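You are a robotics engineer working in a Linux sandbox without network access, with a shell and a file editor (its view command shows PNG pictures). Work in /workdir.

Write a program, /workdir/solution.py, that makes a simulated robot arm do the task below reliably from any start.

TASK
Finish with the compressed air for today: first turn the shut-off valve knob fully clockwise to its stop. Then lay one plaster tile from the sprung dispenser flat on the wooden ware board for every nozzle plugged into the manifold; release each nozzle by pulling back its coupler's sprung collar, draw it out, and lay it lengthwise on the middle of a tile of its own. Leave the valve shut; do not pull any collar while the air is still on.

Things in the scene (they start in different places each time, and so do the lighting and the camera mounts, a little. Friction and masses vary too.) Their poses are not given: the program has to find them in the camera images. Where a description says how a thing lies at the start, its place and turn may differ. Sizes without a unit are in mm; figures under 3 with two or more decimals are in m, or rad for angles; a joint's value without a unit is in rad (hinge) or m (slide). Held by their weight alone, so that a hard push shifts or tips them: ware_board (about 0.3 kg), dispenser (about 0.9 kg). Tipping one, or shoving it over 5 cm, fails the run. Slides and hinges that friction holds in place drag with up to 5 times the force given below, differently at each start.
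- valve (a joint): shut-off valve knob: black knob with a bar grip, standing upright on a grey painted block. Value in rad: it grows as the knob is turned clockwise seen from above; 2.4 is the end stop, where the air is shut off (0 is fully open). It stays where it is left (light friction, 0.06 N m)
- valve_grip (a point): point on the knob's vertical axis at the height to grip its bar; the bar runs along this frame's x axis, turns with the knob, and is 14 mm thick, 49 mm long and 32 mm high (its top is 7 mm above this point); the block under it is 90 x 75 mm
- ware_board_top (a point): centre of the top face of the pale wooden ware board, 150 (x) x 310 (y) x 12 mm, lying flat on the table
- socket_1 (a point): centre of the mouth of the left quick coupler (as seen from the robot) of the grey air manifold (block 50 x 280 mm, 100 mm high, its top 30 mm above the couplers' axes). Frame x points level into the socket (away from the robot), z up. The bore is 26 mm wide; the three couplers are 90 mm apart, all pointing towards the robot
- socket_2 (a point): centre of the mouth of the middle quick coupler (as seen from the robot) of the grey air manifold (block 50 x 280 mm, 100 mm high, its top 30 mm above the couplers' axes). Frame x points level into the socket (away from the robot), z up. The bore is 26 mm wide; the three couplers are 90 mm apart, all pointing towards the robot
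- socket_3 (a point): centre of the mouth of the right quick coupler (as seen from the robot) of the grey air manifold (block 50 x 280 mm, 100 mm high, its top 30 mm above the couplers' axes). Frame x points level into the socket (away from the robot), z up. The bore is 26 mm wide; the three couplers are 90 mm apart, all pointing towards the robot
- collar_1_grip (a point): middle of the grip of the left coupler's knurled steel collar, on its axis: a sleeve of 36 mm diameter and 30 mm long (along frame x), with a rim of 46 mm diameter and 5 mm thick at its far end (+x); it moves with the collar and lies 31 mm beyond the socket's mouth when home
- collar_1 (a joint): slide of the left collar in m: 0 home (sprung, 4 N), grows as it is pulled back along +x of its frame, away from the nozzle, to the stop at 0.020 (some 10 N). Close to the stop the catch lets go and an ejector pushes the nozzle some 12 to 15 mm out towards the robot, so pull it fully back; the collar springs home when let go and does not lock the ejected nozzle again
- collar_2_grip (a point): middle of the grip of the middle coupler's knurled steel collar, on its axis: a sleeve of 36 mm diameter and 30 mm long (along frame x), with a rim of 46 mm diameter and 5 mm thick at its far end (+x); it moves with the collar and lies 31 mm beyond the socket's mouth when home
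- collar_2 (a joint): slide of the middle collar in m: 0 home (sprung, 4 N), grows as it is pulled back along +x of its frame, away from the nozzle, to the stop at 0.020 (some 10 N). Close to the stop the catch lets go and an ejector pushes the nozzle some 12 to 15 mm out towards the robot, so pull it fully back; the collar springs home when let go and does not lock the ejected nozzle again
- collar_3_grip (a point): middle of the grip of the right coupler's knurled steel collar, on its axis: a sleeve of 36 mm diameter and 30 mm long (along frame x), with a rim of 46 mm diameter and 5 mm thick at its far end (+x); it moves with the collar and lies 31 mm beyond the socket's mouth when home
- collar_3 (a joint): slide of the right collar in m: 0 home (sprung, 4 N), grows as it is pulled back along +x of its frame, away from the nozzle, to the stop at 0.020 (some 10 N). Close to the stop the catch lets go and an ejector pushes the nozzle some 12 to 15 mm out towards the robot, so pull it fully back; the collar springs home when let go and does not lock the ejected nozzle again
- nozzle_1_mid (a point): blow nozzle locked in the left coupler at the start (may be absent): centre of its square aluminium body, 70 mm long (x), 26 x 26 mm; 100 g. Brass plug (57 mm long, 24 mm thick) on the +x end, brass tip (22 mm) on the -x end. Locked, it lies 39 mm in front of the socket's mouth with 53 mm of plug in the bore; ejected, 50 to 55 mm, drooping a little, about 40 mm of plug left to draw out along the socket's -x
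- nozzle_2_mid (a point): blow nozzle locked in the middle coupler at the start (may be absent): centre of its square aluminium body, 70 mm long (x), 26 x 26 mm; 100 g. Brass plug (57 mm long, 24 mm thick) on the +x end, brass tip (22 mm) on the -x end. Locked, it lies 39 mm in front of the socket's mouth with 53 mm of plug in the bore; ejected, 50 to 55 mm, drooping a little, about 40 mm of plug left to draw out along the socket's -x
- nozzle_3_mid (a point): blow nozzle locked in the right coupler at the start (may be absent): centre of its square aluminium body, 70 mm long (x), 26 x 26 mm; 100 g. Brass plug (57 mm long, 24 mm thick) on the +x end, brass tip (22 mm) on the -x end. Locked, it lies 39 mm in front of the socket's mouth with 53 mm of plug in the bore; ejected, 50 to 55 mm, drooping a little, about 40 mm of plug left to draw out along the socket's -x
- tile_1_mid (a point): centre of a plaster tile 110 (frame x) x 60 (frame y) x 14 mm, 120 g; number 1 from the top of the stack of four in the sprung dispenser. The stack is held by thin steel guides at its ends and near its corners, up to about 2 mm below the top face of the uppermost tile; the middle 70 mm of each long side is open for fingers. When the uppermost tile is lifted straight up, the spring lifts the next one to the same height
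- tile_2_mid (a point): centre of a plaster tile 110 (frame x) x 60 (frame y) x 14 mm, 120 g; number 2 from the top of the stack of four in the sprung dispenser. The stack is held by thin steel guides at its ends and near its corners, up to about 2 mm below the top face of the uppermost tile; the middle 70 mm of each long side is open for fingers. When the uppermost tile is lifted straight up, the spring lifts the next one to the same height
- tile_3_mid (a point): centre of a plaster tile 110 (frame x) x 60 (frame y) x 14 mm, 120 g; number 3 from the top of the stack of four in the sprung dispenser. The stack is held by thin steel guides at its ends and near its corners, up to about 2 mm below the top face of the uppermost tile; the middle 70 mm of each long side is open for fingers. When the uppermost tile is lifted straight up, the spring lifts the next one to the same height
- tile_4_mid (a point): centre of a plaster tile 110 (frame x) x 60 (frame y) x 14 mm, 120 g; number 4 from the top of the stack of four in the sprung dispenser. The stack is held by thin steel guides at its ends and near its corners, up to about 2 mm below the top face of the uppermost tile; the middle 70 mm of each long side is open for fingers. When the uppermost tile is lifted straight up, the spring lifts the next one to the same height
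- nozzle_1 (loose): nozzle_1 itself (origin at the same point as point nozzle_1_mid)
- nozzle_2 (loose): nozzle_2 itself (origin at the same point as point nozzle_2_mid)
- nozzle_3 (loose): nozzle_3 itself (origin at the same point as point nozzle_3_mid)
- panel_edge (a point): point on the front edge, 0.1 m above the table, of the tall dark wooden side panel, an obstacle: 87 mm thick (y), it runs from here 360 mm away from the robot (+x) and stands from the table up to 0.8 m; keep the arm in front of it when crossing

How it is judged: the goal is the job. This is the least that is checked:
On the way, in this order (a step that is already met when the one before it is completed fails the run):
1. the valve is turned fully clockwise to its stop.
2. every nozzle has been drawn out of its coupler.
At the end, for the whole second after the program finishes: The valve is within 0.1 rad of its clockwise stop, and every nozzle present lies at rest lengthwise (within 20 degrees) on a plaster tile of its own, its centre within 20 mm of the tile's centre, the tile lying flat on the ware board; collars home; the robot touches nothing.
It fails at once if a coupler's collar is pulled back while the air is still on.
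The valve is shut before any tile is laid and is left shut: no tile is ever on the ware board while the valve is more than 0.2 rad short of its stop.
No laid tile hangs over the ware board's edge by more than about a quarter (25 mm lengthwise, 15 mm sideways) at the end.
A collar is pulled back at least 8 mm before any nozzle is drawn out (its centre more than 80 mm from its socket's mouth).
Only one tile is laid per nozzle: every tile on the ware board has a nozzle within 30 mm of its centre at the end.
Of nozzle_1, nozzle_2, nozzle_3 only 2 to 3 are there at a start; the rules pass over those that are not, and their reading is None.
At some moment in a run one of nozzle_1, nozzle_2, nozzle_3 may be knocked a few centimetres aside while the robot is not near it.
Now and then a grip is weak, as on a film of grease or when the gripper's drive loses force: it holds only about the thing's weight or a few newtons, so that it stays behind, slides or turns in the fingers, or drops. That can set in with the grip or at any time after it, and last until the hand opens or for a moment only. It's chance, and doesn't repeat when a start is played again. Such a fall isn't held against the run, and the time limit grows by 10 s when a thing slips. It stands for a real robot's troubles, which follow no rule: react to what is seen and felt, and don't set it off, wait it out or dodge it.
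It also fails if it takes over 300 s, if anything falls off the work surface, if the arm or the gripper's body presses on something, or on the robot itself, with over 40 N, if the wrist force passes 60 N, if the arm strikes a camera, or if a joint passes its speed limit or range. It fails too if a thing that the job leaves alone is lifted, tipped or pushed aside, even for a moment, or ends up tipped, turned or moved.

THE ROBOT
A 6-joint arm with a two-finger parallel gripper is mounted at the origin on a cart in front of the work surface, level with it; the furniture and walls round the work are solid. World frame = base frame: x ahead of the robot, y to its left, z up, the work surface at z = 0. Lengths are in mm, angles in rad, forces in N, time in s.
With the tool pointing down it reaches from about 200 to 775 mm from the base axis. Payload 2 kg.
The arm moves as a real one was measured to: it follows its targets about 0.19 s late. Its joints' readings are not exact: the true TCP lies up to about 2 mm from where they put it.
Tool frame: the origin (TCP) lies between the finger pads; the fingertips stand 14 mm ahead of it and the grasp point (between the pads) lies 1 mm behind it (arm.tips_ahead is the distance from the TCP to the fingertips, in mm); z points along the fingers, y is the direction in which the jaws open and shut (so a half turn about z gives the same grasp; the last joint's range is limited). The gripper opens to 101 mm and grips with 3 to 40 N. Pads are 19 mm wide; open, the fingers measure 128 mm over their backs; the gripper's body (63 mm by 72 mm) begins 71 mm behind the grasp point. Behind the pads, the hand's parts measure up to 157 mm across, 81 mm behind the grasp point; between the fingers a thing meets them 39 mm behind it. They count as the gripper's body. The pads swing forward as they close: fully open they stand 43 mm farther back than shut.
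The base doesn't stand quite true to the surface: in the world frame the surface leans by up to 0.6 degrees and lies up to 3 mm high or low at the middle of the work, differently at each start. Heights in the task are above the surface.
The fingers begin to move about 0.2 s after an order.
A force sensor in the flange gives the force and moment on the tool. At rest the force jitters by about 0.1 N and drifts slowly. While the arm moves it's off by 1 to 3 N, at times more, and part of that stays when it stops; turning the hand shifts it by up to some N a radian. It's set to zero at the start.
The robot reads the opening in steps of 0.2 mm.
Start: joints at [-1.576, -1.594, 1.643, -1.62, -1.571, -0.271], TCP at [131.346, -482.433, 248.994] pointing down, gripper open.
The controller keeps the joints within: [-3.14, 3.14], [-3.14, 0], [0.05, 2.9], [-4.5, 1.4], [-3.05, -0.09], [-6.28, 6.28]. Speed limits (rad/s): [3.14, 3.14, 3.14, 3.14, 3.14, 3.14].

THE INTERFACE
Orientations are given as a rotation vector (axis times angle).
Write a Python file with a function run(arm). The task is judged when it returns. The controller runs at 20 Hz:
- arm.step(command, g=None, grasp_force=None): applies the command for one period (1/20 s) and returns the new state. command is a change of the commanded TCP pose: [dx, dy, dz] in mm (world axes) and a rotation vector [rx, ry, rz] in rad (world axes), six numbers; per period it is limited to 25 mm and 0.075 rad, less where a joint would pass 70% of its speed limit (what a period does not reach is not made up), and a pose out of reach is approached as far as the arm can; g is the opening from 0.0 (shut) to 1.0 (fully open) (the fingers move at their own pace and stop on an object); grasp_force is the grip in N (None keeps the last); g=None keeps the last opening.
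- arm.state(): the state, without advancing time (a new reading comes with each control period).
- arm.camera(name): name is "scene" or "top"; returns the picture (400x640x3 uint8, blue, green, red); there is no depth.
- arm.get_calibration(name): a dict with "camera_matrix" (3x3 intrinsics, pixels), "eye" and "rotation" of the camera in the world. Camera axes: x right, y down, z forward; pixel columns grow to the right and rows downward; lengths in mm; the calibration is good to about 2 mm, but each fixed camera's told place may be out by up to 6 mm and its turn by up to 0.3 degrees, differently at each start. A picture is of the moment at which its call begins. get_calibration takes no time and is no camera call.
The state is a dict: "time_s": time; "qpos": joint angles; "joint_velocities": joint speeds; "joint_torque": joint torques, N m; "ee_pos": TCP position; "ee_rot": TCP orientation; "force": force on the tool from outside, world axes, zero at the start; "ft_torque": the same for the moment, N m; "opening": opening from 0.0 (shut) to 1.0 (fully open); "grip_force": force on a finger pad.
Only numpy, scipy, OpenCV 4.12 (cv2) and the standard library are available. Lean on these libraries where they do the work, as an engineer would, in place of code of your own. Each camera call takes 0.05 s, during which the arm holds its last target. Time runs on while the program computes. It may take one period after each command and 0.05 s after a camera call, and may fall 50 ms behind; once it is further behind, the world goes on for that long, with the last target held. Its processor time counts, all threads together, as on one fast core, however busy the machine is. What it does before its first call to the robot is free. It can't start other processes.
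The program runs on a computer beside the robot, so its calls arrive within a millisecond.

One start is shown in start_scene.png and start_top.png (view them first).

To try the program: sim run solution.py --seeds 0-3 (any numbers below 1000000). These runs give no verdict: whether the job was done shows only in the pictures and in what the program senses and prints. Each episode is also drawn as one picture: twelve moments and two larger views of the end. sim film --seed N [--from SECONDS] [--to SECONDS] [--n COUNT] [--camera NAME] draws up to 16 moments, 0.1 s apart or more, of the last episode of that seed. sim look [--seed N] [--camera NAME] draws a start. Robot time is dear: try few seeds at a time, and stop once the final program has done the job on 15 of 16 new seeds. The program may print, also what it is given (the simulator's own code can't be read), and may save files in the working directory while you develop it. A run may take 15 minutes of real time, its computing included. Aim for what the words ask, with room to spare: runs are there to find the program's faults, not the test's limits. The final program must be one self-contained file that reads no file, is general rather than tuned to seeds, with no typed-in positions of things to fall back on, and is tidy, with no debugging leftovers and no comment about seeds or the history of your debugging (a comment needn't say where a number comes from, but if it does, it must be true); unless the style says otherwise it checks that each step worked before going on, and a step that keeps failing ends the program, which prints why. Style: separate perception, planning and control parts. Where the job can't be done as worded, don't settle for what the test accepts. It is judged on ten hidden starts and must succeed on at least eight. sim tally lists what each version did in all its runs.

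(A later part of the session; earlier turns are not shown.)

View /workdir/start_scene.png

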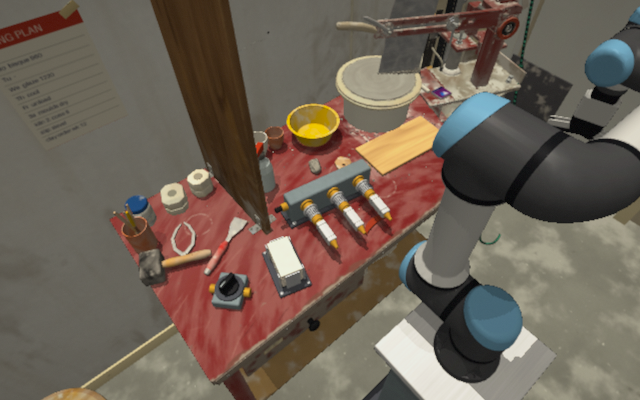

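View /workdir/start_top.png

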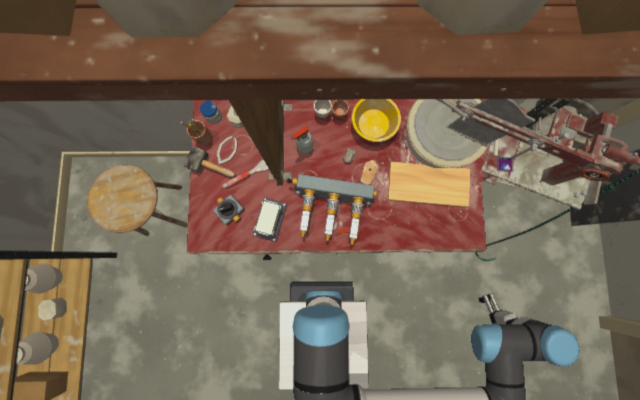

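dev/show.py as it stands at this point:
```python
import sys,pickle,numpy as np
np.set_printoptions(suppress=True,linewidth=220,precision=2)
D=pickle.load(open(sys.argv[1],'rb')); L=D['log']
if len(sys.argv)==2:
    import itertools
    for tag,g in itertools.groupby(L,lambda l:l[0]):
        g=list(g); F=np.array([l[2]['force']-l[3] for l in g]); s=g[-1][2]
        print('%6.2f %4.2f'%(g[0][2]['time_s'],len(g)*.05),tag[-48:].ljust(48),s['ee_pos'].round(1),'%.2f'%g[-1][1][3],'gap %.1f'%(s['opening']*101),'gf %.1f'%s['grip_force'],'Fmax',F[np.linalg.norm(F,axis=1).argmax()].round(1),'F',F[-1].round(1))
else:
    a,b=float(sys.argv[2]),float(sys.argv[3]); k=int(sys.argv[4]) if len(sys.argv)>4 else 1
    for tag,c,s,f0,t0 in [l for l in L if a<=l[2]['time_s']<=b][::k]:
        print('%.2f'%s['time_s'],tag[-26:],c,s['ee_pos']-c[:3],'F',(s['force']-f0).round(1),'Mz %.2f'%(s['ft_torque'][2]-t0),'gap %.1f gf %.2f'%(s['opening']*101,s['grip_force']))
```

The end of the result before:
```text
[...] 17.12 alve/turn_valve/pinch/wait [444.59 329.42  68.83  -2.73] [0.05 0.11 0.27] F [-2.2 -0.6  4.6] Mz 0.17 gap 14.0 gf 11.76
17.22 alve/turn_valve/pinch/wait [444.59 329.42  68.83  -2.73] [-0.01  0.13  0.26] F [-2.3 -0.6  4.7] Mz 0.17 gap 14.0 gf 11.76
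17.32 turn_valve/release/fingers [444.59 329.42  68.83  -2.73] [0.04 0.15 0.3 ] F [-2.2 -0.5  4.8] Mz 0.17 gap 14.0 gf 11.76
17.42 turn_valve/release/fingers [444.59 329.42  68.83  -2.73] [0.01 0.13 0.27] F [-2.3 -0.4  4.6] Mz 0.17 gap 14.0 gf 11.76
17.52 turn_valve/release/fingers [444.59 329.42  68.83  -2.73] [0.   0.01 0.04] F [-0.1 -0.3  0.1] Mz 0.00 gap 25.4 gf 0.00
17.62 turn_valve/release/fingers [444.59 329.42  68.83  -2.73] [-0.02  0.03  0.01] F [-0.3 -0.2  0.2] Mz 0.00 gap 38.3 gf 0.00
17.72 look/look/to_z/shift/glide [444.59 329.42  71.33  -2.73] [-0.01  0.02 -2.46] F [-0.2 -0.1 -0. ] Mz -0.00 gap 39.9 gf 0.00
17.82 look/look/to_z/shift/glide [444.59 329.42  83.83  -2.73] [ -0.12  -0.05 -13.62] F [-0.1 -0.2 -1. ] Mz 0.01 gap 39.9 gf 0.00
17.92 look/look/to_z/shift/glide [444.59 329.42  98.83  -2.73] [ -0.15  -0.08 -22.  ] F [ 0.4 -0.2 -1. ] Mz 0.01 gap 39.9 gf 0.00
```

```bash
cd /workdir; python3 dev/show.py data/run_793944347495.pkl 61.9 65.4 1 | cut -c1-5,30-; python3 dev/show.py data/run_793944347495.pkl 25.5 26.1
```

```text
61.94ide [556.86 -60.55  70.23  -3.17] [-0.88 -0.29  0.45] F [-3.8 -1.1  7.7] Mz 0.12 gap 33.9 gf 32.02
61.99ide [557.86 -60.58  70.27  -3.17] [-1.8  -0.17  0.44] F [-4.4 -1.2  7.9] Mz 0.12 gap 33.9 gf 32.01
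62.04ide [558.86 -60.61  70.31  -3.17] [-2.46 -0.14  0.39] F [-4.4 -1.   7.7] Mz 0.11 gap 33.9 gf 32.01
62.09ide [559.85 -60.63  70.35  -3.17] [-2.93 -0.15  0.38] F [-4.7 -1.1  7.6] Mz 0.11 gap 33.9 gf 31.99
62.14ide [560.85 -60.66  70.39  -3.17] [-3.23 -0.12  0.32] F [-4.9 -0.6  7.1] Mz 0.11 gap 33.9 gf 31.96
62.19ide [561.85 -60.69  70.43  -3.17] [-3.42 -0.13  0.27] F [-4.9 -0.7  7.1] Mz 0.12 gap 33.9 gf 31.94
62.24ide [562.85 -60.72  70.47  -3.17] [-3.6  -0.13  0.24] F [-5.4 -0.4  7. ] Mz 0.12 gap 33.9 gf 31.92
62.29ide [563.85 -60.75  70.5   -3.17] [-3.67 -0.1   0.22] F [-5.7 -0.5  6.7] Mz 0.12 gap 33.9 gf 31.90
62.34ide [564.85 -60.77  70.54  -3.17] [-3.78 -0.11  0.18] F [-5.9 -0.6  6.3] Mz 0.12 gap 33.9 gf 31.88
62.39ide [565.85 -60.8   70.57  -3.17] [-3.8  -0.09  0.19] F [-6.3 -0.7  5.9] Mz 0.12 gap 33.9 gf 31.86
62.44ide [566.85 -60.83  70.6   -3.17] [-3.87 -0.09  0.15] F [-6.3 -0.9  5.7] Mz 0.12 gap 33.9 gf 31.84
62.49ide [567.85 -60.86  70.63  -3.17] [-3.96 -0.1   0.08] F [-6.8 -0.8  5.8] Mz 0.12 gap 33.9 gf 31.82
62.54ide [568.85 -60.88  70.66  -3.17] [-4.   -0.09  0.06] F [-7.1 -0.8  5.9] Mz 0.12 gap 33.9 gf 31.81
62.59ide [569.85 -60.91  70.69  -3.17] [-4.06 -0.08  0.01] F [-8.1 -1.1  6.1] Mz 0.12 gap 33.9 gf 31.82
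62.64ide [570.85 -60.94  70.72  -3.17] [-4.11 -0.06  0.  ] F [-8.1 -0.8  5.7] Mz 0.11 gap 33.9 gf 31.81
62.69ide [571.85 -60.97  70.74  -3.17] [-4.16 -0.04 -0.04] F [-8.1 -1.   5.8] Mz 0.12 gap 33.9 gf 31.79
62.74ide [572.85 -61.    70.77  -3.17] [-4.18 -0.08 -0.03] F [-8.4 -1.   5.3] Mz 0.12 gap 33.9 gf 31.77
62.79ide [573.05 -61.    70.8   -3.17] [-3.46 -0.11 -0.07] F [-8.4 -0.9  5.3] Mz 0.12 gap 33.9 gf 31.76
62.84ide [573.25 -61.01  70.83  -3.17] [-2.79 -0.12 -0.13] F [-8.6 -0.9  5. ] Mz 0.12 gap 33.9 gf 31.75
62.89ide [573.45 -61.01  70.85  -3.17] [-2.27 -0.1  -0.1 ] F [-9.1 -0.8  5.1] Mz 0.12 gap 33.9 gf 31.74
62.94ide [573.65 -61.02  70.87  -3.17] [-1.99 -0.1  -0.15] F [-9.1 -0.9  5.1] Mz 0.12 gap 33.9 gf 31.72
62.99ide [573.85 -61.03  70.9   -3.17] [-1.81 -0.12 -0.17] F [-9.1 -0.8  4.9] Mz 0.12 gap 33.9 gf 31.70
63.04ide [574.05 -61.03  70.92  -3.17] [-1.66 -0.16 -0.17] F [-9.3 -1.   4.4] Mz 0.12 gap 33.9 gf 31.69
63.09ide [574.25 -61.04  70.94  -3.17] [-1.59 -0.16 -0.19] F [-9.4 -1.2  4.5] Mz 0.12 gap 33.9 gf 31.67
63.14ide [574.45 -61.05  70.96  -3.17] [-1.6  -0.15 -0.2 ] F [-9.4 -0.9  4.2] Mz 0.12 gap 33.9 gf 31.65
63.19ide [574.65 -61.05  70.98  -3.17] [-1.56 -0.1  -0.23] F [-9.5 -0.8  4.2] Mz 0.12 gap 33.9 gf 31.63
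63.24ide [574.85 -61.06  71.    -3.17] [-1.55 -0.16 -0.21] F [-9.4 -1.   4. ] Mz 0.12 gap 33.9 gf 31.61
63.29ide [575.05 -61.07  71.02  -3.17] [-1.57 -0.12 -0.22] F [-9.5 -1.1  3.8] Mz 0.12 gap 33.9 gf 31.59
63.34ide [575.25 -61.07  71.04  -3.17] [-1.62 -0.15 -0.28] F [-9.7 -1.1  3.7] Mz 0.12 gap 33.9 gf 31.58
63.39ide [575.45 -61.08  71.05  -3.17] [-1.59 -0.14 -0.26] F [-9.9 -1.4  3.6] Mz 0.12 gap 33.9 gf 31.56
63.44ide [575.65 -61.09  71.07  -3.17] [-1.63 -0.1  -0.29] F [-9.7 -1.2  3.4] Mz 0.12 gap 33.9 gf 31.55
63.49ide [575.85 -61.1   71.08  -3.17] [-1.66 -0.11 -0.33] F [-10.1  -1.2   3.2] Mz 0.12 gap 33.9 gf 31.53
63.54ide [576.05 -61.11  71.09  -3.17] [-1.62 -0.1  -0.29] F [-9.9 -1.2  3.1] Mz 0.12 gap 33.9 gf 31.52
63.59ide [576.25 -61.12  71.11  -3.17] [-1.69 -0.07 -0.34] F [-10.   -1.1   2.9] Mz 0.12 gap 33.9 gf 31.51
63.64ide [576.45 -61.12  71.12  -3.17] [-1.68 -0.11 -0.33] F [-10.1  -1.2   3.2] Mz 0.12 gap 33.9 gf 31.49
63.69ide [576.65 -61.13  71.13  -3.17] [-1.7  -0.1  -0.35] F [-10.1  -1.2   3.1] Mz 0.13 gap 33.9 gf 31.48
63.74ide [576.85 -61.14  71.14  -3.17] [-1.69 -0.1  -0.37] F [-10.1  -1.2   3.2] Mz 0.12 gap 33.9 gf 31.48
63.79ide [577.05 -61.15  71.16  -3.17] [-1.74 -0.05 -0.38] F [-10.3  -1.1   2.9] Mz 0.12 gap 33.9 gf 31.47
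63.84ide [577.25 -61.16  71.17  -3.17] [-1.73 -0.1  -0.38] F [-10.3  -0.7   2.8] Mz 0.13 gap 33.9 gf 31.46
63.89ide [577.45 -61.16  71.18  -3.17] [-1.73 -0.13 -0.38] F [-10.3  -0.8   2.6] Mz 0.12 gap 33.9 gf 31.45
63.94ide [577.65 -61.17  71.19  -3.17] [-1.76 -0.06 -0.4 ] F [-10.4  -1.    2.7] Mz 0.12 gap 33.9 gf 31.44
63.99ide [577.85 -61.18  71.2   -3.17] [-1.78 -0.09 -0.43] F [-10.4  -0.9   2.8] Mz 0.12 gap 33.9 gf 31.43
64.04ide [578.05 -61.18  71.21  -3.17] [-1.84 -0.07 -0.43] F [-12.7  -0.8   4.2] Mz 0.12 gap 33.9 gf 31.60
64.09ide [578.25 -61.19  71.23  -3.17] [-2.01 -0.09 -0.45] F [-14.6  -0.7   5.3] Mz 0.13 gap 33.9 gf 31.73
64.14ide [578.45 -61.19  71.26  -3.17] [-2.15 -0.07 -0.5 ] F [-16.6  -0.5   6.8] Mz 0.13 gap 33.9 gf 31.87
64.19ide [578.65 -61.2   71.29  -3.17] [-2.32 -0.08 -0.54] F [-18.4  -0.2   7.7] Mz 0.13 gap 33.9 gf 31.99
64.24ide [578.85 -61.21  71.33  -3.17] [-2.47 -0.05 -0.59] F [-20.2  -0.5   8.8] Mz 0.14 gap 33.9 gf 32.11
64.29ide [576.38 -61.14  71.33  -3.17] [ 0.07 -0.13 -0.56] F [-22.   -0.3   9.8] Mz 0.14 gap 33.9 gf 32.22
64.34ait [576.38 -61.14  71.33  -3.17] [-0.03 -0.18 -0.55] F [-18.6  -0.6   7. ] Mz 0.14 gap 33.9 gf 32.04
64.39ait [576.38 -61.14  71.33  -3.17] [-0.16 -0.21 -0.49] F [-12.7  -1.5   2.6] Mz 0.12 gap 33.9 gf 31.44
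64.44ait [576.38 -61.14  71.33  -3.17] [-0.28 -0.18 -0.48] F [-9.6 -1.8  0.5] Mz 0.11 gap 33.9 gf 31.16
64.49ait [576.38 -61.14  71.33  -3.17] [-0.53 -0.2  -0.48] F [-9.6 -1.7  0.5] Mz 0.12 gap 33.9 gf 31.17
64.54ait [576.38 -61.14  71.33  -3.17] [-0.74 -0.17 -0.53] F [-9.5 -1.9  0.8] Mz 0.11 gap 33.9 gf 31.18
64.59ait [576.38 -61.14  71.33  -3.17] [-0.84 -0.19 -0.5 ] F [-9.5 -1.9  0.6] Mz 0.12 gap 33.9 gf 31.18
64.64ait [576.38 -61.14  71.33  -3.17] [-0.93 -0.18 -0.49] F [-9.2 -1.8  0.7] Mz 0.11 gap 33.9 gf 31.18
64.69ait [576.38 -61.14  71.33  -3.17] [-0.98 -0.19 -0.49] F [-9.4 -1.7  0.8] Mz 0.12 gap 33.9 gf 31.18
64.74ide [575.71 -61.12  71.33  -3.17] [-0.39 -0.17 -0.53] F [-9.3 -1.7  0.9] Mz 0.11 gap 33.9 gf 31.18
64.79ide [574.38 -61.08  71.33  -3.17] [ 0.9  -0.26 -0.49] F [-9.2 -1.7  0.8] Mz 0.12 gap 33.9 gf 31.18
64.84ide [572.38 -61.03  71.33  -3.17] [ 2.59 -0.27 -0.51] F [-8.9 -1.5  1. ] Mz 0.12 gap 33.9 gf 31.18
64.89ide [570.38 -60.97  71.33  -3.17] [ 3.92 -0.3  -0.48] F [-8.2 -1.7  0.8] Mz 0.11 gap 33.9 gf 31.19
64.94ide [568.38 -60.92  71.33  -3.17] [ 4.76 -0.33 -0.52] F [-8.2 -1.7  0. ] Mz 0.12 gap 33.9 gf 31.16
64.99ide [566.38 -60.86  71.33  -3.17] [ 5.38 -0.35 -0.51] F [-7.4 -1.6 -0.6] Mz 0.11 gap 33.9 gf 31.10
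65.04ide [564.39 -60.81  71.33  -3.17] [ 5.79 -0.35 -0.51] F [-7.  -1.9 -0.6] Mz 0.10 gap 33.9 gf 31.06
65.09ide [562.39 -60.75  71.33  -3.17] [ 6.03 -0.38 -0.49] F [-6.4 -2.  -1.1] Mz 0.11 gap 33.9 gf 31.02
65.14ide [560.39 -60.7   71.33  -3.17] [ 6.21 -0.36 -0.49] F [-5.8 -1.8 -1.9] Mz 0.11 gap 33.9 gf 30.97
65.19ide [558.53 -60.65  71.33  -3.17] [ 6.2  -0.39 -0.47] F [-5.2 -2.2 -1.9] Mz 0.11 gap 33.9 gf 30.93
65.24ide [557.35 -60.62  71.33  -3.17] [ 5.5  -0.38 -0.44] F [-4.8 -2.1 -2.4] Mz 0.11 gap 33.9 gf 30.89
65.29ide [556.83 -60.6   71.33  -3.17] [ 4.23 -0.36 -0.44] F [-4.2 -1.8 -2.5] Mz 0.10 gap 33.9 gf 30.85
65.34ers [556.83 -60.6   71.33  -3.17] [ 2.67 -0.27 -0.43] F [-3.8 -2.  -2.8] Mz 0.10 gap 33.9 gf 30.81
65.39ers [556.83 -60.6   71.33  -3.17] [ 1.51 -0.24 -0.44] F [-3.7 -2.2 -3.2] Mz 0.10 gap 33.9 gf 30.79
25.53 h_tile/feel_top/creep_down [442.64 159.98  88.57  -3.01] [-0.01  0.02  1.44] F [ 0.2  0.  -0.4] Mz 0.00 gap -0.0 gf 0.00
25.58 h_tile/feel_top/creep_down [442.64 159.98  88.17  -3.01] [0.02 0.02 1.46] F [ 0.1  0.2 -0.2] Mz -0.01 gap -0.0 gf 0.00
25.63 h_tile/feel_top/creep_down [442.64 159.98  87.77  -3.01] [0.02 0.01 1.48] F [ 0.  -0.1 -0.1] Mz -0.00 gap -0.0 gf 0.00
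25.68 h_tile/feel_top/creep_down [442.64 159.98  87.37  -3.01] [-0.02 -0.01  1.45] F [ 0.2 -0.  -0.2] Mz -0.00 gap -0.0 gf 0.00
25.73 h_tile/feel_top/creep_down [442.64 159.98  86.97  -3.01] [-0.03  0.01  1.44] F [ 0.3 -0.1 -0.1] Mz -0.00 gap -0.0 gf 0.00
25.78 h_tile/feel_top/creep_down [442.64 159.98  86.57  -3.01] [-0.04  0.03  1.46] F [ 0.1  0.1 -0. ] Mz -0.00 gap -0.0 gf 0.00
25.83 h_tile/feel_top/creep_down [442.64 159.98  86.17  -3.01] [ 0.02 -0.01  1.49] F [0.1 0.  0.1] Mz -0.01 gap -0.0 gf 0.04
25.88 h_tile/feel_top/creep_down [442.64 159.98  85.77  -3.01] [0.04 0.02 1.56] F [-1.7 -0.1  5.3] Mz -0.01 gap 0.0 gf 2.80
25.93 h_tile/feel_top/creep_down [442.64 159.98  87.73  -3.01] [ 0.11  0.   -0.63] F [-3.7 -0.2 10.2] Mz -0.01 gap 0.0 gf 5.12
25.98 _tile/feel_top/shift/glide [442.64 159.98  89.06  -3.01] [ 0.11  0.01 -1.96] F [-3.8 -0.4  9.9] Mz -0.01 gap 0.0 gf 5.10
26.03 _tile/feel_top/shift/glide [442.64 159.98  91.06  -3.01] [ 0.03  0.01 -3.69] F [-1.9 -0.3  3.5] Mz -0.01 gap 0.0 gf 1.82
26.08 _tile/feel_top/shift/glide [442.64 159.98  93.06  -3.01] [-0.06  0.01 -5.09] F [ 0.3 -0.1 -0.6] Mz -0.00 gap -0.0 gf 0.00
```

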